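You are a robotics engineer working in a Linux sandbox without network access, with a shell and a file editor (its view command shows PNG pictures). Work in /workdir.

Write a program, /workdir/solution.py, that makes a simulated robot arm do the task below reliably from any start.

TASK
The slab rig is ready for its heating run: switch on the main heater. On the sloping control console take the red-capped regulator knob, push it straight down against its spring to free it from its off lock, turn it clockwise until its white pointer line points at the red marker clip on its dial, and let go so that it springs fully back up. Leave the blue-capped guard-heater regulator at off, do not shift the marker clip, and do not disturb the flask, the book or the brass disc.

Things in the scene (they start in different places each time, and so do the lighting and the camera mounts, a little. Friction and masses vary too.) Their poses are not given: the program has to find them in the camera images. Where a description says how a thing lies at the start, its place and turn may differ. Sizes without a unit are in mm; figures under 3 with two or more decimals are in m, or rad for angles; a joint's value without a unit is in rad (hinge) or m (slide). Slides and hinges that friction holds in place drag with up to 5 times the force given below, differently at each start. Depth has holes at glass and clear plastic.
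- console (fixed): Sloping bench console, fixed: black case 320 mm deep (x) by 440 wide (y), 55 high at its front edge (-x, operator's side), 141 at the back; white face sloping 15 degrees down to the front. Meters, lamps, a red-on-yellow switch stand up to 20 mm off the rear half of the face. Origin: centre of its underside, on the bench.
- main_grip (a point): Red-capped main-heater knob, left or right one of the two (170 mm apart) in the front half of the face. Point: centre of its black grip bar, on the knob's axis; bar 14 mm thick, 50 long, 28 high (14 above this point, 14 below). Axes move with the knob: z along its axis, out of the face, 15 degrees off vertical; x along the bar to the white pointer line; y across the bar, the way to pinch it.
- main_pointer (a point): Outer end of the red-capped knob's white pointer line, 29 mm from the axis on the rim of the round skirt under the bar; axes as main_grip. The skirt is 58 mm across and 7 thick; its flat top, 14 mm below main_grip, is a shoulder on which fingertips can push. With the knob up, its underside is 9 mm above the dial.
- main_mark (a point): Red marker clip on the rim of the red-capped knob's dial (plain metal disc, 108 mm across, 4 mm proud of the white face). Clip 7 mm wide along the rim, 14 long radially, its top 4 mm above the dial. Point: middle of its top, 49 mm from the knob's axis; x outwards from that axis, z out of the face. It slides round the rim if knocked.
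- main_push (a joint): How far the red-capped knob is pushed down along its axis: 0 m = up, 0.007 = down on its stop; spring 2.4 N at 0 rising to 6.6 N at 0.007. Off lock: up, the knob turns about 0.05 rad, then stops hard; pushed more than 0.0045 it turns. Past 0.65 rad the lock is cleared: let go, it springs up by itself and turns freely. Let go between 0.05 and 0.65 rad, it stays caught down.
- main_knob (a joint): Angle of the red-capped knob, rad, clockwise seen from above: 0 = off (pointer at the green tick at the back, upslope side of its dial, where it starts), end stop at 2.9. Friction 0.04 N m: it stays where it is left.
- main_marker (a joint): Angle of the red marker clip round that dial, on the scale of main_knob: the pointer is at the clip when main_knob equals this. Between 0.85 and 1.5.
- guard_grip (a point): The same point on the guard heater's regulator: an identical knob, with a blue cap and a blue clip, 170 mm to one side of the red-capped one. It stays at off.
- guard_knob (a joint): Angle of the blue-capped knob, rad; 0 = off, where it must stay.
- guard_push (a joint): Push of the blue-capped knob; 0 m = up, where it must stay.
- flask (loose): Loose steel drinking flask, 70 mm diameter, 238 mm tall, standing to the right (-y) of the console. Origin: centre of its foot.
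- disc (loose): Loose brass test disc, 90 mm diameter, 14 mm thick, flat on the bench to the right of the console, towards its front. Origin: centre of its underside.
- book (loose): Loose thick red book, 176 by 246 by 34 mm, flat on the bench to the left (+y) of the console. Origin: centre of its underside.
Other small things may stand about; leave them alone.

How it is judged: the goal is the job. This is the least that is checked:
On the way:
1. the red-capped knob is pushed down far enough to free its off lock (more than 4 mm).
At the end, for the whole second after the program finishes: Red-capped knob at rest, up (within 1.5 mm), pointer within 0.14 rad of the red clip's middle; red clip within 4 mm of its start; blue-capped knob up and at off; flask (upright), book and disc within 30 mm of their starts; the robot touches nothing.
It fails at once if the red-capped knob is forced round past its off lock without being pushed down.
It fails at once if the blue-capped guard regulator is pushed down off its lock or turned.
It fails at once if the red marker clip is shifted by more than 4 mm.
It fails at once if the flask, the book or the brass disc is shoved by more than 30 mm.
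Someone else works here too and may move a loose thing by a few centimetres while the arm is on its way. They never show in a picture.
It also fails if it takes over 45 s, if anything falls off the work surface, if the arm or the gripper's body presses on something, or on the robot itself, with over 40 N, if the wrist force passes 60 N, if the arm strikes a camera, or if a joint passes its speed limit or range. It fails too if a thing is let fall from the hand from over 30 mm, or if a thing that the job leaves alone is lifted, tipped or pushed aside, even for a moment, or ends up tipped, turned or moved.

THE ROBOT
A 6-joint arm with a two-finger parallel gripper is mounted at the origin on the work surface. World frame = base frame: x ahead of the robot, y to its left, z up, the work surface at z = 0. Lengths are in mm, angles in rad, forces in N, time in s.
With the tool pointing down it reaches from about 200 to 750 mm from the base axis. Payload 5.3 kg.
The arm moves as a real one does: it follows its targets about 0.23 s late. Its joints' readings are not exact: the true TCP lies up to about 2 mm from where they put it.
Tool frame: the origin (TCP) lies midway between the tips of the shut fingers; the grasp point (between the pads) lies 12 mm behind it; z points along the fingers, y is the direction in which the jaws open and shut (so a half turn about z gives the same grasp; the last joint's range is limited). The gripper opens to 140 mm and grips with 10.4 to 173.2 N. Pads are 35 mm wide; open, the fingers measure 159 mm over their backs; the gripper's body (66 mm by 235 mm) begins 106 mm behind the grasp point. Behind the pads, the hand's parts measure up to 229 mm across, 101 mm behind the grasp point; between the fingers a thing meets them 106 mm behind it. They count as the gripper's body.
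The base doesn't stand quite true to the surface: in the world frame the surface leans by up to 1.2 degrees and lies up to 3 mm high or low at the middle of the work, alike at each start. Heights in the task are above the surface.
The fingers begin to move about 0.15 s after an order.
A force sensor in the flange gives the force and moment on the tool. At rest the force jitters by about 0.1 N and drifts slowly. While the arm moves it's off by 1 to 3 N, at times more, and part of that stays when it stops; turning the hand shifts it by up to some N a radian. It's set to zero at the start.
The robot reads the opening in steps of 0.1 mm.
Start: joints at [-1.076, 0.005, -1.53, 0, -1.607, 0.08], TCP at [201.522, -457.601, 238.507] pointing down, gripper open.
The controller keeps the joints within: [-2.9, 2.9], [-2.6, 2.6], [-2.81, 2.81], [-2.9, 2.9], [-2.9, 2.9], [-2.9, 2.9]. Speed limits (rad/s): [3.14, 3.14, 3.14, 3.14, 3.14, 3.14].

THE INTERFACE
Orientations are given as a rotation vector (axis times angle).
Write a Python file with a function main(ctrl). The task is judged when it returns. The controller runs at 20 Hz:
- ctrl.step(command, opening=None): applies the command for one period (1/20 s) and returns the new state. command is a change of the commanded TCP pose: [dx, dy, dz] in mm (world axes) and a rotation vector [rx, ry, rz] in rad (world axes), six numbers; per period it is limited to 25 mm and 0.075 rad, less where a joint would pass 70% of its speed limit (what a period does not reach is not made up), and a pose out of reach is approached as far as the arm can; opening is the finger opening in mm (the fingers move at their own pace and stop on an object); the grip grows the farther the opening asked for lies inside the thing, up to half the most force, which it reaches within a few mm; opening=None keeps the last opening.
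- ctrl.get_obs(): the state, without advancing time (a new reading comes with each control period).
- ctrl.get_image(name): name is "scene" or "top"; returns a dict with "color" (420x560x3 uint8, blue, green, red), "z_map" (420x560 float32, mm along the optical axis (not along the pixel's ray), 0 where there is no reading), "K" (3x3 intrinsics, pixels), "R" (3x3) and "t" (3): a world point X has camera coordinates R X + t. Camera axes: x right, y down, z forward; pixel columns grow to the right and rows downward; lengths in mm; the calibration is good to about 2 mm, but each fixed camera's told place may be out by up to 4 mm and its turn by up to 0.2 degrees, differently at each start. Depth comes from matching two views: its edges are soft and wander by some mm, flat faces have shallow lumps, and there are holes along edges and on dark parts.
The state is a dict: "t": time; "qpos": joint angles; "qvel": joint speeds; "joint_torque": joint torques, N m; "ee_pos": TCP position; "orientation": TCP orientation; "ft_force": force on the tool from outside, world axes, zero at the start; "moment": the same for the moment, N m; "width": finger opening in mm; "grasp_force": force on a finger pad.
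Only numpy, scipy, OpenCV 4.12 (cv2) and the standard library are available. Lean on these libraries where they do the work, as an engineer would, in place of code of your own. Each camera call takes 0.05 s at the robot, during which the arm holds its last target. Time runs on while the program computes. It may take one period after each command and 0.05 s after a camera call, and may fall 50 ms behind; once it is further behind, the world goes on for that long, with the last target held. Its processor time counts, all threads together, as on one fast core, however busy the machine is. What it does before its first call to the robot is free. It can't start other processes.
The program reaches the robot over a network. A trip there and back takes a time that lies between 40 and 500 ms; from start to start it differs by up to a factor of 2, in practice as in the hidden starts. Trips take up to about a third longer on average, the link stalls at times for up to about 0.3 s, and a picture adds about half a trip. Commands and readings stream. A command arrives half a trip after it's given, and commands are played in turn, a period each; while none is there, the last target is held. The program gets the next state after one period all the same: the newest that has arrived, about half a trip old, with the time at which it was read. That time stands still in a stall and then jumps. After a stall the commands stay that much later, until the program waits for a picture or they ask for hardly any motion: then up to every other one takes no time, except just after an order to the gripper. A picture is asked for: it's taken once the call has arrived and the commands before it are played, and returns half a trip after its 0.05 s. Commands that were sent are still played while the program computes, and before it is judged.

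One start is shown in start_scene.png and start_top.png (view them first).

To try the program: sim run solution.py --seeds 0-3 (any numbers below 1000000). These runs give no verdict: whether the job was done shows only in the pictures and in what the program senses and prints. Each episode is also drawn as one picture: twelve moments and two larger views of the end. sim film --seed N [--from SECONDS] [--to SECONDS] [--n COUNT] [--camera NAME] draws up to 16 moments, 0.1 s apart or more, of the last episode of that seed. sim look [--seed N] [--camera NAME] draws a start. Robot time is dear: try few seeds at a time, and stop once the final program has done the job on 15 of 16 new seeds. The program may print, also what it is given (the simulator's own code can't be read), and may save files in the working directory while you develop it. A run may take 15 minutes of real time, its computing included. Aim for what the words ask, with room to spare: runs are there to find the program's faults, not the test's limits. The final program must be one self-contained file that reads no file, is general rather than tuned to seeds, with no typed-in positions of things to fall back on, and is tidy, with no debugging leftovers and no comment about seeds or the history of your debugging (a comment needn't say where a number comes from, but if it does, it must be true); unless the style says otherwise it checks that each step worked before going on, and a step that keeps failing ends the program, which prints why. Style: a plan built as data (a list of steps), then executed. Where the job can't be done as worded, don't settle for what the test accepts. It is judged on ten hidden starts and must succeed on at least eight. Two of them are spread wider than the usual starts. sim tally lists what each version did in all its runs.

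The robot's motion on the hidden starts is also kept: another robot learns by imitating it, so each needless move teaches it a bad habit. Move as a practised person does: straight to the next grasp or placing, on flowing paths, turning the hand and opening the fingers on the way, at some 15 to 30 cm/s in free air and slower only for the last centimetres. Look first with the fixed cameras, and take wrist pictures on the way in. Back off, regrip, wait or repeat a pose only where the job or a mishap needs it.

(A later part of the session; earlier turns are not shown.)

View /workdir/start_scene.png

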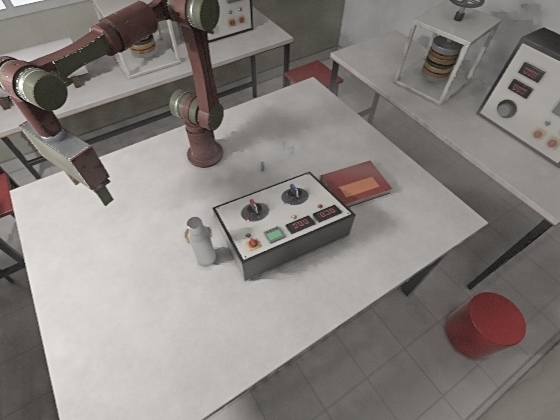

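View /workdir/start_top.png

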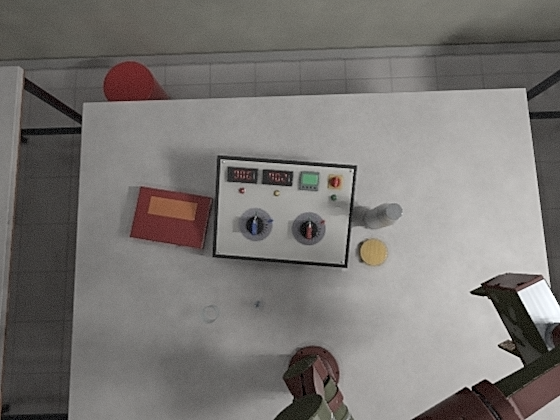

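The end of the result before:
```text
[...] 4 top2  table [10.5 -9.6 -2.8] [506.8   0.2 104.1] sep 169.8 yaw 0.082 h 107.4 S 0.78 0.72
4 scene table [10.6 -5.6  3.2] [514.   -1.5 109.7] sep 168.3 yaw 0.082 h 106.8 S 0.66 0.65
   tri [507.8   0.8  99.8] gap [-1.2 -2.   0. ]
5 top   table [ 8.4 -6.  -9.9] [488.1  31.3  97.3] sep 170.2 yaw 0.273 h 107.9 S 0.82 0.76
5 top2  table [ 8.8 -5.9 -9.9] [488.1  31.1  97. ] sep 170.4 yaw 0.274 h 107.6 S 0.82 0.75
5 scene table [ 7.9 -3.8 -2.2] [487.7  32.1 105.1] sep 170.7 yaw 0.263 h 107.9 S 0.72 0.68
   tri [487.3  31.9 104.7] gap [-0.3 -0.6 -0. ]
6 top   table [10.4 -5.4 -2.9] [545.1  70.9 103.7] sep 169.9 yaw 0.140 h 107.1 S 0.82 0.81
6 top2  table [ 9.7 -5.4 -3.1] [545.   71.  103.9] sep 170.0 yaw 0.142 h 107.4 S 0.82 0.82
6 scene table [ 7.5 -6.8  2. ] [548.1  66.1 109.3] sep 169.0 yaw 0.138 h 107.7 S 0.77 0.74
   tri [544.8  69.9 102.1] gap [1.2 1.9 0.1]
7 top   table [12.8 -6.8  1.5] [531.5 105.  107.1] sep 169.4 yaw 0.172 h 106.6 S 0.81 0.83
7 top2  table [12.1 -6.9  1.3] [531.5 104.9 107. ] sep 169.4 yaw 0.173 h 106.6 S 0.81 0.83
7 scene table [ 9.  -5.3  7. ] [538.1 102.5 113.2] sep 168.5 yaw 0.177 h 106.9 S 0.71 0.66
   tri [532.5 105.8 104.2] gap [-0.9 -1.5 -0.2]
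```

```bash
cd /workdir; cat > part1.py <<'E'
"""Switch on the main heater: push the red-capped knob down and turn it to its clip.

Lengths are in mm, angles in rad, forces in N. A knob's frame has z along its axis,
out of the console face, and x up the slope, where the pointer stands at off.
"""
from dataclasses import dataclass

import cv2
import numpy as np
from scipy import ndimage
from scipy.interpolate import BPoly
from scipy.spatial.transform import Rotation

# The parts. Heights are above the console's white face, with the knob up.
FACE_SLOPE = np.radians(15)
KNOB_SPACING = 170
DIAL_RADIUS, DIAL_TOP = 54, 4
SKIRT_RADIUS, SKIRT_TOP = 29, 20
CLIP_RADIUS, CLIP_TOP = 49, 8
CLIP_RANGE = (0.85, 1.5)
BAR_THICKNESS, BAR_TOP = 14, 48
FLASK_HEIGHT = 238

UP = np.array([0.0, 0.0, 1.0])


class StepFailed(Exception):
    """A step did not have the effect it should have."""


def require(condition, reason):
    if not condition:
        raise StepFailed(reason)


def unit(vector):
    return vector / np.linalg.norm(vector)


# ---------------------------------------------------------------- perception

@dataclass
class Frame:
    origin: np.ndarray
    axes: np.ndarray

    @property
    def normal(self):
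        return self.axes[:, 2]

    def at(self, x, y, z):
        """World position of points given in this frame."""
        return self.origin + np.stack(np.broadcast_arrays(x, y, z), -1) @ self.axes.T

    def polar(self, radius, angle, z):
        """The same for points given by a clockwise angle from x."""
        return self.at(radius * np.cos(angle), -radius * np.sin(angle), z)


def frame_from(origin, normal, forward):
    x = unit(forward - normal * (forward @ normal))
    return Frame(origin, np.column_stack([x, np.cross(normal, x), normal]))


def colours_at(image, points):
    """Blue, green and red that the picture shows at a 2-D array of world points."""
    pixels = (points @ image["R"].T + image["t"]) @ image["K"].T
    uv = (pixels[..., :2] / pixels[..., 2:]).astype(np.float32)
    return cv2.remap(image["color"], uv, None, cv2.INTER_CUBIC).astype(np.float32)


def redness(colours):
    return colours[..., 2] - colours[..., :2].mean(-1)


def fit_plane(points, slope, reach):
    """Centre and normal of the largest plane that slopes by about `slope` (RANSAC)."""
    require(len(points) > 200, "too few depth readings")
    a, b, c = points[np.random.default_rng(0).integers(len(points), size=(3, 300))]
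    normals = np.cross(b - a, c - a)
    normals /= np.linalg.norm(normals, axis=1, keepdims=True) + 1e-9
    likely = abs(np.arccos(abs(normals[:, 2])) - slope) < 0.07
    require(likely.any(), "no plane with the expected slope in view")
    near = abs(points @ normals[likely].T - (a * normals)[likely].sum(1)) < 5
    inliers = near[:, near.sum(0).argmax()]
    for _ in range(4):
        centre = points[inliers].mean(0)
        normal = np.linalg.svd(points[inliers] - centre, full_matrices=False)[2][2]
        offsets = points - centre
        inliers = (abs(offsets @ normal) < 5) & (np.linalg.norm(offsets, axis=1) < reach)
    return centre, normal * np.sign(normal[2])


def find_face(image):
    """Frame of the console face, with the depth rescaled to put the bench at z = 0."""
    v, u = np.nonzero(image["z_map"][::3, ::3])
    v, u = 3 * v, 3 * u
    rays = np.column_stack([u, v, np.ones_like(u)]) @ np.linalg.inv(image["K"]).T
    eye = -image["R"].T @ image["t"]
    points = eye + (rays * image["z_map"][v, u, None]) @ image["R"]
    points = points[(points[:, 0] > 150) & (np.hypot(*points[:, :2].T) < 950)]
    height = points[:, 2]
    bench, _ = fit_plane(points[abs(height) < 30], 0, np.inf)
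    centre, normal = fit_plane(points[(height > 50) & (height < 150)], FACE_SLOPE, 290)
    return frame_from(eye + (centre - eye) * eye[2] / (eye[2] - bench[2]), normal, UP)


def find_discs(image, frame, xs, ys, height, radius, count):
    """Centres (on the face) and scores (0..1) of the best dark discs within xs, ys."""
    pad = radius + 4
    x, y = np.mgrid[xs[0] - pad:xs[1] + pad + 1, ys[0] - pad:ys[1] + pad + 1]
    shade = np.log(colours_at(image, frame.at(x, y, height)).max(-1) + 10)
    gradient = np.array([ndimage.gaussian_filter(shade, 1.5, order=order)
                         for order in ((1, 0), (0, 1))])
    gradient /= np.hypot(*gradient) + 0.02
    outward = np.mgrid[-pad:pad + 1, -pad:pad + 1]
    distance = np.hypot(*outward) + 1e-9
    ring = np.exp(-0.5 * (distance - radius) ** 2)
    score = sum(cv2.matchTemplate(g, (o / distance * ring / ring.sum()).astype(np.float32),
                                  cv2.TM_CCORR) for g, o in zip(gradient, outward))
    x, y = x[pad:-pad, pad:-pad], y[pad:-pad, pad:-pad]
    discs = []
    for _ in range(count):
        best = np.unravel_index(score.argmax(), score.shape)
        distance = np.hypot(x - x[best], y - y[best])
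        weight = np.clip(score - 0.8 * score[best], 1e-9, None) * (distance < 4)
        centre = frame.at(np.average(x, weights=weight), np.average(y, weights=weight), 0)
        discs.append((centre, score[best]))
        score[distance < 2 * radius] = -1
    return discs


def cap_redness(image, knob):
    x, y = np.mgrid[-18:9, -3:4]
    return redness(colours_at(image, knob.at(x, y, BAR_TOP))).mean()


def find_clip(image, knob):
    """Angle of the red clip round the dial."""
    angles = np.arange(CLIP_RANGE[0] - 0.35, CLIP_RANGE[1] + 0.35, 0.01)
    radii = CLIP_RADIUS + np.arange(-6, 7)[:, None]
    red = redness(colours_at(image, knob.polar(radii, angles, CLIP_TOP))).mean(0)
    red = ndimage.gaussian_filter1d(red - np.median(red), 2)
    require(red.max() > 8, "no red clip on the dial")
    near_peak = abs(angles - angles[red.argmax()]) < 0.2
    return np.average(angles, weights=np.clip(red - 0.4 * red.max(), 0, None) * near_peak)


def find_main_knob(top, scene):
    """Frame of the red-capped knob (origin on the face) and the angle of its clip."""
    face = find_face(top)
    skirts = find_discs(top, face, (-130, 20), (-150, 150), SKIRT_TOP, SKIRT_RADIUS, 2)
    right, left = sorted((centre for centre, _ in skirts), key=lambda c: c @ face.axes[:, 1])
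    require(abs(np.linalg.norm(left - right) - KNOB_SPACING) < 6, "no pair of knobs found")
    upslope = np.cross(left - right, face.normal)
    guard, knob = sorted((frame_from(centre, face.normal, upslope) for centre in (left, right)),
                         key=lambda frame: cap_redness(top, frame))
    require(cap_redness(top, knob) > 10 and cap_redness(top, guard) < 0,
            "cannot tell the red cap from the blue one")
    clip = find_clip(top, knob)
    require(CLIP_RANGE[0] - 0.1 < clip < CLIP_RANGE[1] + 0.1, "the clip is out of its range")

    # The two cameras' calibration errors are independent, so their findings are averaged.
    side = find_face(scene)
    on_side = knob.origin - side.normal * ((knob.origin - side.origin) @ side.normal)
    (dial, score), = find_discs(scene, frame_from(on_side, side.normal, upslope),
                                (-16, 16), (-16, 16), DIAL_TOP, DIAL_RADIUS, 1)
    origin = (knob.origin + dial) / 2 if score > 0.3 else knob.origin
    return frame_from(origin, unit(face.normal + side.normal), upslope), clip
E
cat > v5.py <<'E'
import pickle,time,glob,sys
import part1 as p, numpy as np
np.set_printoptions(precision=2,suppress=True,linewidth=160)
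fd=p.find_discs
def w(*a):
    r=fd(*a); print('    ',[(c,round(float(s),2)) for c,s in r]); return r
p.find_discs=w
for f in sorted(glob.glob('data/*.pkl')):
    d=pickle.load(open(f,'rb'))
    for k in ('top','top2'):
        t=time.process_time();K,c=p.find_main_knob(d[k],d['scene']);print(f,K.origin,K.normal,'clip %.3f'%c,'red %.0f'%p.cap_redness(d[k],K),'%.2fs'%(time.process_time()-t))
E
OMP_NUM_THREADS=1 python3 v5.py
cat part1.py - > exp.py <<'E'

def main(ctrl):
    import pickle
    top,scene=ctrl.get_image('top'),ctrl.get_image('scene')
    K,clip=find_main_knob(top,scene); o=ctrl.get_obs()
    S=dict(p=o['ee_pos'].copy(),R=Rotation.from_rotvec(o['orientation']),tare=np.zeros(3)); log=[]
    def go(p,R,op=None,tag=''):
        o=ctrl.step(np.r_[p-S['p'],(R*S['R'].inv()).as_rotvec()],op);S['p']=p;S['R']=R
        log.append((tag,o,p,R.as_rotvec(),op));return o
    Rg=lambda a:Rotation.from_matrix(K.axes)*Rotation.from_rotvec([0,0,-a])*Rotation.from_rotvec([np.pi,0,0])
    p0,R0=S['p'],S['R'];end=K.at(0,0,SKIRT_TOP+8)
    p1=p0+.2*(end-p0);p1[2]=350
    B=BPoly(np.array([p0,p1,K.at(0,0,300),K.at(0,0,170),end])[:,None],[0,1])
    dr=(Rg(0)*R0.inv()).as_rotvec()
    sm=lambda s:(lambda s:s*s*(3-2*s))(np.clip(s,0,1))
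    for s in np.linspace(0,1,70): go(B(sm(s)),Rotation.from_rotvec(dr*sm(s/.8))*R0,40,'app')
    for _ in range(14): go(end,Rg(0),40,'wait')
    for _ in range(24): go(end,Rg(0),13,'close')
    for d in ([0,1,0],[0,-1,0],[0,0,0]):
        for _ in range(12): go(end+K.axes@d,Rg(0),13,'y%d'%d[1])
    for z in np.r_[np.linspace(0,7,12),[7]*12,[8]*12]: go(end-K.normal*z,Rg(0),13,'push')
    pe=S['p']
    for s in np.r_[np.linspace(0,1,50),[1]*12]: go(pe,Rg(clip*sm(s)),13,'turn')
    for _ in range(16): go(pe,Rg(clip),40,'open')
    for s in np.r_[np.linspace(0,1,20),[1]*8]: go(pe+K.normal*80*sm(s),Rg(clip),40,'up')
    pickle.dump((K.origin,K.axes,clip,log,top,scene,ctrl.get_image('top'),ctrl.get_image('scene')),open('exp.pkl','wb'))
E
cat > lg.py <<'E'
import pickle,numpy as np
from scipy.spatial.transform import Rotation as R
np.set_printoptions(precision=1,suppress=True,linewidth=200,floatmode='fixed')
O,A,clip,log,*_=pickle.load(open('exp.pkl','rb'));print(clip)
G=R.from_matrix(A)*R.from_rotvec([np.pi,0,0])
for i,(tag,o,p,r,op) in enumerate(log):
    if i%2 or 4<i<56:continue
    print(tag,'%.2f'%o['t'],(p-O)@A,(o['ee_pos']-O)@A,'a %.3f %.3f'%((G.inv()*R.from_rotvec(r)).as_rotvec()[2],(G.inv()*R.from_rotvec(o['orientation'])).as_rotvec()[2]),'F',o['ft_force']@A,'M',o['moment']@A*10,'w %.1f g %.1f'%(o['width'],o['grasp_force']))
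E
```

```text
     [(array([612.72, 188.98,  87.94]), 0.81), (array([660.82,  27.3 ,  89.36]), 0.8)]
     [(array([621.61, 179.31,  88.33]), 0.68)]
data/00.pkl [617.17 184.15  88.14] [-0.26 -0.07  0.96] clip 1.335 red 29 0.11s
     [(array([612.7 , 189.  ,  88.55]), 0.82), (array([660.65,  27.05,  89.3 ]), 0.8)]
     [(array([621.27, 179.24,  88.24]), 0.68)]
data/00.pkl [616.99 184.12  88.39] [-0.26 -0.07  0.96] clip 1.336 red 29 0.08s
     [(array([ 547.04, -165.65,   90.17]), 0.8), (array([537.36,   3.82,  88.56]), 0.78)]
     [(array([540.94,   2.93,  87.7 ]), 0.74)]
data/01.pkl [539.15   3.37  88.13] [-0.27 -0.01  0.96] clip 1.244 red 43 0.07s
     [(array([ 546.99, -165.86,   90.52]), 0.8), (array([537.31,   4.01,  88.72]), 0.78)]
     [(array([540.94,   3.01,  87.7 ]), 0.74)]
data/01.pkl [539.13   3.51  88.21] [-0.28 -0.01  0.96] clip 1.245 red 43 0.07s
     [(array([439.4 , -10.21,  87.88]), 0.76), (array([ 394.89, -173.97,   88.07]), 0.74)]
     [(array([439.29, -10.1 ,  88.29]), 0.7)]
data/02.pkl [439.35 -10.15  88.08] [-0.26  0.07  0.96] clip 1.447 red 35 0.07s
     [(array([439.36, -10.13,  87.86]), 0.78), (array([ 394.68, -173.96,   87.79]), 0.73)]
     [(array([439.26, -10.06,  88.28]), 0.7)]
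data/02.pkl [439.31 -10.09  88.07] [-0.26  0.07  0.96] clip 1.445 red 34 0.07s
     [(array([603.01, 101.36,  89.15]), 0.85), (array([550.7 , -60.05,  89.01]), 0.82)]
     [(array([597.42,  99.79,  88.  ]), 0.61)]
data/03.pkl [600.22 100.57  88.57] [-0.26  0.08  0.96] clip 1.105 red 43 0.08s
     [(array([602.88, 101.32,  88.99]), 0.85), (array([550.61, -60.17,  88.92]), 0.81)]
     [(array([597.39,  99.8 ,  87.99]), 0.61)]
data/03.pkl [600.14 100.56  88.49] [-0.26  0.08  0.96] clip 1.103 red 43 0.07s
     [(array([518.97,  84.26,  87.42]), 0.78), (array([504.77, -84.79,  88.9 ]), 0.71)]
     [(array([509.98, -84.99,  86.21]), 0.65)]
data/04.pkl [507.38 -84.89  87.55] [-0.27  0.03  0.96] clip 1.176 red 29 0.08s
     [(array([518.81,  84.21,  87.72]), 0.78), (array([505.01, -84.53,  88.93]), 0.72)]
     [(array([510.07, -84.93,  86.24]), 0.65)]
data/04.pkl [507.54 -84.73  87.59] [-0.27  0.03  0.96] clip 1.182 red 29 0.08s
     [(array([514.76, 111.68,  88.37]), 0.81), (array([469.26, -50.89,  87.99]), 0.76)]
     [(array([516.31, 112.13,  87.64]), 0.72)]
data/05.pkl [515.54 111.9   88.  ] [-0.26  0.07  0.96] clip 1.175 red 40 0.08s
     [(array([515.03, 111.56,  87.6 ]), 0.81), (array([469.23, -51.1 ,  88.08]), 0.75)]
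     [(array([516.35, 112.1 ,  87.65]), 0.72)]
data/05.pkl [515.69 111.83  87.63] [-0.26  0.07  0.96] clip 1.179 red 40 0.07s
     [(array([537.86, -13.49,  88.52]), 0.82), (array([561.52, 154.12,  88.17]), 0.81)]
     [(array([540.02, -17.17,  87.4 ]), 0.75)]
data/06.pkl [538.94 -15.33  87.96] [-0.27  0.04  0.96] clip 1.429 red 37 0.07s
     [(array([561.55, 154.25,  88.53]), 0.82), (array([537.7 , -13.66,  89.04]), 0.82)]
     [(array([540.01, -17.24,  87.4 ]), 0.75)]
data/06.pkl [538.85 -15.45  88.22] [-0.27  0.04  0.96] clip 1.429 red 37 0.07s
     [(array([522.51,  20.46,  87.87]), 0.83), (array([551.6 , 187.39,  87.06]), 0.81)]
     [(array([554.2 , 188.76,  86.18]), 0.71)]
data/07.pkl [552.9  188.08  86.62] [-0.27  0.05  0.96] clip 1.191 red 44 0.07s
     [(array([522.61,  20.55,  87.6 ]), 0.83), (array([551.83, 187.33,  87.28]), 0.81)]
     [(array([554.37, 188.69,  86.23]), 0.71)]
data/07.pkl [553.1  188.01  86.76] [-0.27  0.05  0.96] clip 1.195 red 44 0.07s
```

```bash
cd /workdir; sim run exp.py --seeds 1; python3 lg.py; ls pics
```

```text
seed 1: ran (16.11 s)
  peaks (forces smoothed over 0.04 s; joint_speed as a share of its limit): {'wrist_N': 42.38, 'joint_speed': 0.38}
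seed 1 drawn, picture: /workdir/pics/film_9_1.png
1 run
1.3353362535125872
app 0.27 [-520.0 -496.5  299.7] [-520.1 -496.5  299.7] a 1.437 1.437 F [-0.1  0.1 -0.0] M [ 0.1  0.1 -0.1] w 140.3 g 0.0
app 0.37 [-518.6 -495.5  300.4] [-520.1 -496.5  299.7] a 1.432 1.437 F [ 0.2 -0.1 -0.1] M [-0.0 -0.2  0.0] w 140.3 g 0.0
app 0.47 [-514.4 -492.5  302.6] [-520.1 -496.5  299.7] a 1.416 1.437 F [0.1 0.2 0.1] M [ 0.1 -0.2 -0.2] w 132.0 g 0.0
app 3.07 [-1.1 -1.2 80.1] [-11.1  -7.6 137.0] a -0.000 0.044 F [1.9 7.2 0.9] M [0.7 5.6 1.3] w 40.1 g 0.0
app 3.17 [-0.5 -0.5 66.3] [ -7.0  -3.7 119.6] a -0.000 0.023 F [2.7 7.0 1.0] M [0.7 5.9 1.1] w 40.1 g 0.0
app 3.25 [-0.1 -0.2 54.3] [ -4.6  -1.4 105.9] a -0.000 0.013 F [ 3.8  7.6 -0.9] M [0.6 6.0 1.1] w 40.1 g 0.0
app 3.36 [-0.0 -0.0 44.3] [-2.3  0.7 89.1] a -0.000 0.006 F [1.3 7.7 1.4] M [0.5 6.2 1.1] w 40.1 g 0.0
app 3.47 [-0.0 -0.0 36.5] [-0.7  1.6 72.3] a -0.000 0.004 F [3.1 7.3 0.7] M [0.9 6.1 1.2] w 40.1 g 0.0
app 3.55 [-0.0 -0.0 31.1] [-0.3  1.0 60.6] a -0.000 0.002 F [ 2.9  7.5 -0.5] M [0.3 6.1 1.2] w 40.1 g 0.0
app 3.66 [-0.0 -0.0 28.4] [-0.2  0.7 48.2] a -0.000 0.001 F [ 2.1  7.2 -0.5] M [0.4 6.3 1.3] w 40.1 g 0.0
wait 3.77 [ 0.0 -0.0 28.0] [-0.3  0.7 39.0] a -0.000 -0.000 F [ 2.7  8.2 -0.8] M [0.8 6.5 1.3] w 40.1 g 0.0
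wait 3.86 [ 0.0 -0.0 28.0] [-0.2  0.7 33.9] a -0.000 -0.001 F [2.4 7.2 0.3] M [0.6 6.2 1.2] w 40.1 g 0.0
wait 3.97 [ 0.0 -0.0 28.0] [-0.1  0.7 30.6] a -0.000 -0.001 F [2.6 7.1 0.3] M [0.5 6.3 1.3] w 40.1 g 0.0
wait 4.07 [ 0.0 -0.0 28.0] [ 0.0  0.6 29.4] a -0.000 -0.001 F [2.9 7.6 0.7] M [0.4 6.1 1.1] w 40.1 g 0.0
wait 4.17 [ 0.0 -0.0 28.0] [ 0.1  0.6 28.9] a -0.000 -0.002 F [2.3 7.5 0.6] M [0.5 6.1 1.2] w 40.1 g 0.0
wait 4.27 [ 0.0 -0.0 28.0] [ 0.2  0.6 28.7] a -0.000 -0.002 F [2.5 7.2 0.6] M [0.6 6.2 1.0] w 40.1 g 0.0
wait 4.37 [ 0.0 -0.0 28.0] [ 0.2  0.6 28.6] a -0.000 -0.002 F [2.3 7.3 0.8] M [0.4 6.2 1.2] w 40.1 g 0.0
close 4.46 [ 0.0 -0.0 28.0] [ 0.2  0.6 28.6] a -0.000 -0.002 F [2.1 7.2 0.8] M [0.6 6.2 1.2] w 40.1 g 0.0
close 4.57 [ 0.0 -0.0 28.0] [ 0.1  0.6 28.5] a -0.000 -0.002 F [2.2 7.4 0.4] M [0.6 6.3 1.1] w 40.1 g 0.0
close 4.66 [ 0.0 -0.0 28.0] [ 0.1  0.6 28.5] a -0.000 -0.002 F [2.1 7.1 0.4] M [0.5 6.3 1.2] w 38.9 g 0.0
close 4.76 [ 0.0 -0.0 28.0] [ 0.1  0.6 28.5] a -0.000 -0.002 F [2.3 7.2 0.6] M [0.6 6.4 1.2] w 19.3 g 0.0
close 4.87 [ 0.0 -0.0 28.0] [ 0.1  0.1 28.5] a -0.000 -0.001 F [1.7 7.5 1.5] M [4.0 8.3 1.8] w 13.9 g 33.1
close 4.96 [ 0.0 -0.0 28.0] [ 0.1  0.1 28.5] a -0.000 -0.001 F [1.2 9.0 1.7] M [6.9 9.3 1.7] w 13.9 g 37.8
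close 5.06 [ 0.0 -0.0 28.0] [ 0.1  0.1 28.5] a -0.000 -0.001 F [1.6 9.9 2.0] M [9.4 9.0 1.8] w 13.9 g 37.8
close 5.16 [ 0.0 -0.0 28.0] [ 0.1  0.1 28.5] a -0.000 -0.001 F [ 1.5 10.6  1.9] M [12.3  9.1  1.9] w 13.9 g 37.8
close 5.26 [ 0.0 -0.0 28.0] [ 0.1  0.0 28.5] a -0.000 -0.001 F [ 1.5 11.8  2.2] M [14.4  9.1  1.7] w 13.9 g 37.8
close 5.37 [ 0.0 -0.0 28.0] [ 0.1  0.0 28.5] a -0.000 -0.001 F [ 1.7 12.4  2.3] M [16.3  9.1  1.8] w 13.9 g 37.8
close 5.47 [ 0.0 -0.0 28.0] [ 0.1 -0.0 28.5] a -0.000 -0.001 F [ 1.4 12.5  2.2] M [16.2  9.3  1.8] w 13.9 g 37.8
close 5.55 [ 0.0 -0.0 28.0] [ 0.1  0.0 28.5] a -0.000 -0.001 F [ 1.5 12.3  2.2] M [16.4  9.3  1.7] w 13.9 g 37.8
y1 5.67 [ 0.0  1.0 28.0] [ 0.1 -0.0 28.5] a -0.000 -0.001 F [ 1.3 12.3  2.3] M [16.3  9.4  1.7] w 13.9 g 37.8
y1 5.75 [ 0.0  1.0 28.0] [ 0.1  0.0 28.5] a -0.000 -0.001 F [ 1.6 12.4  2.1] M [16.3  9.2  1.8] w 13.9 g 37.8
y1 5.86 [ 0.0  1.0 28.0] [ 0.1 -0.0 28.5] a -0.000 -0.001 F [ 1.5 12.2  2.0] M [16.4  9.3  1.5] w 13.9 g 37.8
y1 5.96 [ 0.0  1.0 28.0] [ 0.1 -0.0 28.5] a -0.000 -0.001 F [ 1.6 12.3  2.2] M [16.4  9.1  1.8] w 13.9 g 37.8
y1 6.06 [ 0.0  1.0 28.0] [ 0.1 -0.0 28.5] a -0.000 -0.001 F [ 1.3 12.2  2.0] M [16.3  9.2  1.8] w 13.9 g 37.8
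y1 6.17 [ 0.0  1.0 28.0] [ 0.1 -0.0 28.5] a -0.000 -0.001 F [ 1.2 12.1  2.1] M [16.2  9.1  1.6] w 13.9 g 37.8
y-1 6.27 [ 0.0 -1.0 28.0] [ 0.1  0.0 28.5] a -0.000 -0.001 F [ 1.2 12.5  2.0] M [16.2  9.4  1.8] w 13.9 g 37.8
y-1 6.36 [ 0.0 -1.0 28.0] [ 0.1  0.0 28.5] a -0.000 -0.001 F [ 1.5 12.4  2.0] M [16.2  9.2  1.6] w 13.9 g 37.8
y-1 6.46 [ 0.0 -1.0 28.0] [ 0.1 -0.0 28.5] a -0.000 -0.000 F [ 1.1 12.9  2.2] M [16.6  9.3  1.8] w 13.9 g 37.7
y-1 6.56 [ 0.0 -1.0 28.0] [ 0.1 -0.1 28.5] a -0.000 -0.000 F [ 1.7 16.0  2.2] M [28.4  9.6  1.7] w 13.9 g 37.6
y-1 6.66 [ 0.0 -1.0 28.0] [ 0.1 -0.2 28.5] a -0.000 -0.000 F [ 1.4 17.0  2.3] M [30.1  9.6  1.6] w 13.9 g 37.7
y-1 6.76 [ 0.0 -1.0 28.0] [ 0.1 -0.2 28.5] a -0.000 -0.000 F [ 1.6 17.3  2.4] M [30.7  9.5  1.6] w 13.9 g 37.7
y0 6.87 [ 0.0 -0.0 28.0] [ 0.1 -0.2 28.5] a -0.000 -0.000 F [ 1.6 17.2  2.2] M [30.7  9.7  1.5] w 13.9 g 37.7
y0 6.97 [ 0.0 -0.0 28.0] [ 0.1 -0.2 28.5] a -0.000 -0.000 F [ 1.8 17.1  2.5] M [30.8  9.6  1.7] w 13.9 g 37.7
y0 7.06 [ 0.0 -0.0 28.0] [ 0.1 -0.2 28.5] a -0.000 -0.000 F [ 1.6 17.3  2.2] M [30.6  9.6  1.7] w 13.9 g 37.7
y0 7.17 [ 0.0 -0.0 28.0] [ 0.1 -0.2 28.5] a -0.000 -0.000 F [ 1.6 17.0  2.3] M [30.9  9.6  1.7] w 13.9 g 37.7
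y0 7.27 [ 0.0 -0.0 28.0] [ 0.1 -0.2 28.5] a -0.000 -0.000 F [ 1.8 17.1  2.3] M [30.9  9.6  1.8] w 13.9 g 37.7
y0 7.37 [ 0.0 -0.0 28.0] [ 0.1 -0.2 28.5] a -0.000 -0.000 F [ 1.6 17.2  2.4] M [30.8  9.6  1.8] w 13.9 g 37.7
push 7.47 [ 0.0 -0.0 28.0] [ 0.1 -0.2 28.5] a -0.000 -0.000 F [ 1.7 17.1  2.6] M [30.7  9.5  1.6] w 13.9 g 37.7
push 7.57 [-0.0  0.0 26.7] [ 0.1 -0.2 28.5] a -0.000 -0.000 F [ 1.4 17.3  2.4] M [30.9  9.5  1.7] w 13.9 g 37.7
push 7.66 [ 0.0  0.0 25.5] [ 0.1 -0.2 28.5] a -0.000 -0.000 F [ 1.3 17.3  2.7] M [30.7  9.5  1.7] w 13.9 g 37.7
push 7.77 [ 0.0  0.0 24.2] [ 0.2 -0.2 28.2] a -0.000 -0.000 F [ 1.2 16.8  3.6] M [30.1 13.1  1.5] w 13.9 g 37.7
push 7.87 [ 0.0 -0.0 22.9] [ 0.1 -0.1 27.1] a -0.000 -0.000 F [ 1.2 16.0  3.4] M [27.4 10.8  1.6] w 13.9 g 37.7
push 7.97 [ 0.0 -0.0 21.6] [ 0.1 -0.1 26.0] a -0.000 -0.000 F [ 1.8 14.3  4.2] M [24.6 11.1  1.4] w 13.9 g 37.7
push 8.07 [ 0.0 -0.0 21.0] [ 0.1 -0.1 24.9] a -0.000 -0.000 F [ 1.0 14.7  5.1] M [21.9 11.5  1.5] w 13.9 g 37.7
push 8.15 [ 0.0 -0.0 21.0] [ 0.1 -0.1 23.9] a -0.000 -0.000 F [ 1.4 13.3  5.9] M [19.6 12.0  1.5] w 13.9 g 37.8
push 8.27 [ 0.0 -0.0 21.0] [ 0.1 -0.0 22.8] a -0.000 -0.000 F [ 0.5 12.7  5.8] M [16.9 12.2  1.4] w 13.9 g 37.8
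push 8.36 [ 0.0 -0.0 21.0] [ 0.1 -0.0 22.4] a -0.000 -0.000 F [ 0.5 11.6  6.4] M [15.5 12.4  1.5] w 13.9 g 37.8
push 8.47 [ 0.0 -0.0 21.0] [ 0.1 -0.0 22.1] a -0.000 -0.000 F [ 0.4 11.8  6.5] M [15.2 12.7  1.5] w 13.9 g 37.8
push 8.56 [ 0.0 -0.0 21.0] [ 0.1  0.0 22.1] a -0.000 -0.000 F [ 0.2 11.6  6.7] M [15.0 12.8  1.6] w 13.9 g 37.8
push 8.65 [ 0.0 -0.0 20.0] [ 0.1 -0.0 22.0] a -0.000 -0.000 F [ 0.3 11.9  6.7] M [14.9 12.8  1.5] w 13.9 g 37.8
push 8.77 [ 0.0 -0.0 20.0] [ 0.1 -0.0 22.0] a -0.000 -0.000 F [ 0.4 11.6  7.0] M [14.8 13.1  1.4] w 13.9 g 37.8
push 8.85 [ 0.0 -0.0 20.0] [ 0.1 -0.0 21.7] a -0.000 -0.000 F [ 0.3 11.6  7.1] M [14.0 13.0  1.5] w 13.9 g 37.8
push 8.97 [ 0.0 -0.0 20.0] [ 0.1 -0.0 21.4] a -0.000 -0.001 F [-0.4 11.3  9.7] M [13.5 14.5  1.5] w 13.9 g 37.8
push 9.06 [ 0.0 -0.0 20.0] [ 0.1  0.0 21.4] a -0.000 -0.000 F [-0.6 11.4 10.0] M [13.5 14.4  1.5] w 13.9 g 37.8
push 9.17 [ 0.0 -0.0 20.0] [ 0.1  0.0 21.4] a -0.000 -0.000 F [-0.7 11.3 10.2] M [13.7 14.5  1.5] w 13.9 g 37.8
turn 9.27 [ 0.0 -0.0 20.0] [ 0.1 -0.0 21.4] a -0.000 -0.001 F [-0.2 11.5 10.3] M [13.7 14.5  1.6] w 13.9 g 37.8
turn 9.36 [ 0.0 -0.0 20.0] [ 0.1 -0.0 21.4] a 0.006 -0.000 F [-0.5 11.3 10.2] M [13.6 14.5  1.6] w 13.9 g 37.8
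turn 9.47 [ 0.0 -0.0 20.0] [ 0.1  0.0 21.4] a 0.025 -0.001 F [-0.3 11.4 10.3] M [13.5 14.4  1.5] w 13.9 g 37.8
turn 9.57 [ 0.0 -0.0 20.0] [ 0.1 -0.0 21.4] a 0.055 0.001 F [-0.2 11.1 10.5] M [13.3 14.3  1.8] w 13.9 g 37.8
turn 9.67 [ 0.0 -0.0 20.0] [ 0.2 -0.0 21.4] a 0.095 0.012 F [ 0.3 10.4 10.1] M [11.5 14.3  1.7] w 13.9 g 37.8
turn 9.76 [ 0.0 -0.0 20.0] [ 0.1 -0.1 21.4] a 0.144 0.031 F [-0.0  9.5 10.5] M [ 8.5 14.3  1.9] w 13.9 g 37.9
turn 9.87 [ 0.0 -0.0 20.0] [ 0.1 -0.2 21.4] a 0.201 0.063 F [-0.2 10.0  9.7] M [11.6 14.8  1.8] w 13.9 g 37.8
turn 9.97 [ 0.0 -0.0 20.0] [ 0.1 -0.3 21.4] a 0.265 0.103 F [-0.9  9.2  8.8] M [ 9.6 15.2  1.9] w 13.9 g 37.8
turn 10.07 [ 0.0 -0.0 20.0] [ 0.1 -0.4 21.4] a 0.334 0.152 F [0.3 8.2 9.8] M [ 7.4 15.9  1.7] w 13.9 g 37.9
turn 10.16 [ 0.0 -0.0 20.0] [ 0.1 -0.5 21.4] a 0.408 0.203 F [-0.8  6.7 11.0] M [ 4.9 17.3  1.9] w 13.9 g 37.9
turn 10.26 [ 0.0 -0.0 20.0] [ 0.1 -0.7 21.4] a 0.486 0.266 F [-0.9  5.6 11.4] M [ 2.2 19.4  1.9] w 13.9 g 38.0
turn 10.37 [ 0.0 -0.0 20.0] [ 0.0 -0.9 21.4] a 0.566 0.341 F [-2.4  4.0 11.6] M [-1.6 23.1  1.8] w 13.9 g 38.1
turn 10.46 [ 0.0 -0.0 20.0] [ 0.0 -1.0 21.4] a 0.647 0.408 F [-3.4  3.2 12.2] M [-4.5 26.7  1.8] w 13.9 g 38.2
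turn 10.56 [ 0.0 -0.0 20.0] [-0.1 -1.2 21.3] a 0.729 0.484 F [-5.5  3.2 13.8] M [-1.3 28.6  1.7] w 13.9 g 38.2
turn 10.66 [ 0.0 -0.0 20.0] [-0.1 -1.4 21.3] a 0.810 0.563 F [-6.9  2.3 16.7] M [-3.4 33.4  1.5] w 13.9 g 38.4
turn 10.77 [ 0.0 -0.0 20.0] [-0.2 -1.6 21.3] a 0.889 0.650 F [-9.5  2.1 18.3] M [-5.6 39.2  1.5] w 13.9 g 38.5
turn 10.86 [ 0.0 -0.0 20.0] [-0.3 -1.8 21.3] a 0.965 0.724 F [-10.4   1.7  21.2] M [-7.3 44.8  1.5] w 13.9 g 38.8
turn 10.96 [ 0.0 -0.0 20.0] [-0.4 -1.9 21.2] a 1.037 0.803 F [-12.8   0.1  24.3] M [-9.1 51.2  1.6] w 13.9 g 39.0
turn 11.06 [ 0.0 -0.0 20.0] [-0.5 -2.0 21.2] a 1.103 0.881 F [-16.4  -0.5  26.5] M [-10.5  57.6   1.4] w 13.9 g 39.4
turn 11.17 [ 0.0 -0.0 20.0] [-0.6 -2.1 21.2] a 1.164 0.962 F [-18.2  -2.5  29.1] M [-11.9  64.5   1.4] w 13.9 g 39.8
turn 11.27 [ 0.0 -0.0 20.0] [-0.7 -2.2 21.1] a 1.217 1.033 F [-20.6  -2.9  30.6] M [-13.0  70.9   1.1] w 13.9 g 40.3
turn 11.37 [ 0.0 -0.0 20.0] [-0.8 -2.3 21.1] a 1.261 1.098 F [-21.8  -3.1  33.9] M [-13.9  76.7   1.3] w 13.9 g 40.7
turn 11.47 [ 0.0 -0.0 20.0] [-1.0 -2.4 21.1] a 1.296 1.158 F [-22.1  -4.3  32.6] M [-14.6  75.2   1.2] w 13.9 g 40.7
turn 11.57 [ 0.0 -0.0 20.0] [-1.1 -2.4 21.1] a 1.321 1.209 F [-22.6  -4.1  32.0] M [-15.2  73.6   1.1] w 13.9 g 40.5
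turn 11.67 [ 0.0 -0.0 20.0] [-1.1 -2.5 21.1] a 1.334 1.253 F [-25.6  -5.4  33.3] M [-16.1  79.1   1.1] w 13.9 g 41.0
turn 11.76 [ 0.0 -0.0 20.0] [-1.3 -2.5 21.1] a 1.335 1.284 F [-23.0  -4.5  32.3] M [-15.9  75.3   1.0] w 13.9 g 40.8
turn 11.87 [ 0.0 -0.0 20.0] [-1.3 -2.5 21.1] a 1.335 1.309 F [-25.3  -5.3  33.6] M [-16.7  78.6   0.8] w 13.9 g 41.0
turn 11.96 [ 0.0 -0.0 20.0] [-1.3 -2.6 21.1] a 1.335 1.322 F [-25.0  -5.5  33.8] M [-16.8  80.2   1.0] w 13.9 g 41.1
turn 12.07 [ 0.0 -0.0 20.0] [-1.3 -2.6 21.1] a 1.335 1.329 F [-25.8  -3.2  33.9] M [-9.2 81.6  1.0] w 13.9 g 41.0
turn 12.16 [ 0.0 -0.0 20.0] [-1.3 -2.6 21.1] a 1.335 1.331 F [-25.7  -2.7  34.0] M [-9.1 81.9  0.8] w 13.9 g 41.0
turn 12.26 [ 0.0 -0.0 20.0] [-1.3 -2.6 21.1] a 1.335 1.333 F [-25.9  -2.4  34.3] M [-9.1 82.1  0.8] w 13.9 g 41.0
open 12.37 [ 0.0 -0.0 20.0] [-1.3 -2.6 21.1] a 1.335 1.333 F [-26.1  -2.6  34.2] M [-9.1 82.2  1.0] w 13.9 g 41.0
open 12.47 [ 0.0 -0.0 20.0] [-1.4 -2.6 21.1] a 1.335 1.333 F [-25.9  -2.7  34.5] M [-9.0 82.2  1.0] w 13.9 g 41.0
open 12.56 [ 0.0 -0.0 20.0] [-1.0 -2.6 21.1] a 1.335 1.334 F [-8.6 -0.8 10.5] M [-3.1 35.0  0.6] w 15.1 g 5.7
open 12.67 [ 0.0 -0.0 20.0] [-0.5 -2.5 20.3] a 1.335 1.334 F [0.1 1.4 1.7] M [ 0.3  6.4 -0.1] w 35.1 g 0.0
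open 12.76 [ 0.0 -0.0 20.0] [-0.6 -2.5 20.0] a 1.335 1.335 F [-0.4  1.4  1.8] M [ 0.1  6.6 -0.0] w 39.3 g 0.0
open 12.86 [ 0.0 -0.0 20.0] [-0.7 -2.5 19.9] a 1.335 1.335 F [-0.4  1.2  1.6] M [ 0.1  6.6 -0.1] w 39.9 g 0.0
open 12.97 [ 0.0 -0.0 20.0] [-0.7 -2.5 19.9] a 1.335 1.335 F [-0.2  1.1  1.3] M [ 0.0  6.5 -0.0] w 39.9 g 0.0
open 13.07 [ 0.0 -0.0 20.0] [-0.7 -2.5 19.8] a 1.335 1.335 F [-0.1  0.8  1.4] M [ 0.3  6.6 -0.1] w 39.9 g 0.0
up 13.16 [ 0.0 -0.0 20.0] [-0.7 -2.5 19.9] a 1.335 1.335 F [-0.5  0.9  1.4] M [ 0.1  6.6 -0.1] w 39.9 g 0.0
up 13.26 [ 0.0  0.0 22.5] [-0.7 -2.5 19.9] a 1.335 1.335 F [-0.3  1.1  1.4] M [ 0.1  6.5 -0.2] w 39.9 g 0.0
up 13.36 [ 0.0 -0.0 29.1] [-0.8 -2.1 19.8] a 1.335 1.336 F [0.0 0.5 1.4] M [ 0.2  6.5 -0.1] w 39.9 g 0.0
up 13.45 [ 0.0 -0.0 38.9] [-0.8 -1.7 19.8] a 1.335 1.337 F [0.0 0.3 1.5] M [-0.1  6.5 -0.0] w 39.9 g 0.0
up 13.57 [ 0.0  0.0 50.6] [-1.1 -1.6 20.4] a 1.335 1.337 F [ 0.4 -0.2 -0.4] M [-0.3  6.0 -0.1] w 39.9 g 0.0
up 13.67 [ 0.0 -0.0 63.2] [-2.0 -1.2 26.9] a 1.335 1.336 F [ 0.9  0.6 -1.1] M [ 0.4  6.6 -0.1] w 39.9 g 0.0
up 13.76 [ 0.0 -0.0 75.4] [-1.2 -0.8 37.0] a 1.335 1.336 F [ 0.7  0.4 -0.5] M [ 0.4  6.4 -0.1] w 39.9 g 0.0
up 13.86 [ 0.0 -0.0 86.3] [-0.2 -0.5 49.7] a 1.335 1.336 F [-0.3  0.9 -1.3] M [ 0.3  6.5 -0.3] w 39.9 g 0.0
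up 13.97 [ 0.0  0.0 94.6] [ 0.4 -0.3 63.8] a 1.335 1.336 F [-0.2  1.8  0.6] M [ 0.3  6.5 -0.0] w 39.9 g 0.0
up 14.06 [ 0.0 -0.0 99.4] [ 0.6 -0.2 74.9] a 1.335 1.336 F [0.1 0.7 0.7] M [ 0.2  6.6 -0.2] w 39.9 g 0.0
up 14.17 [  0.0  -0.0 100.0] [ 0.7 -0.2 86.1] a 1.335 1.336 F [1.2 0.6 2.5] M [0.3 6.4 0.0] w 39.9 g 0.0
up 14.27 [  0.0  -0.0 100.0] [ 0.6 -0.2 93.4] a 1.335 1.336 F [-0.5  0.4  1.3] M [ 0.2  6.6 -0.3] w 39.9 g 0.0
up 14.37 [  0.0  -0.0 100.0] [ 0.4 -0.2 97.4] a 1.335 1.336 F [-0.8  0.9  0.9] M [ 0.3  6.6 -0.1] w 39.9 g 0.0
up 14.46 [  0.0  -0.0 100.0] [ 0.2 -0.2 99.0] a 1.335 1.336 F [-0.8  1.3 -0.3] M [ 0.3  6.6 -0.2] w 39.9 g 0.0
film_9_1.png
```

View /workdir/pics/film_9_1.png

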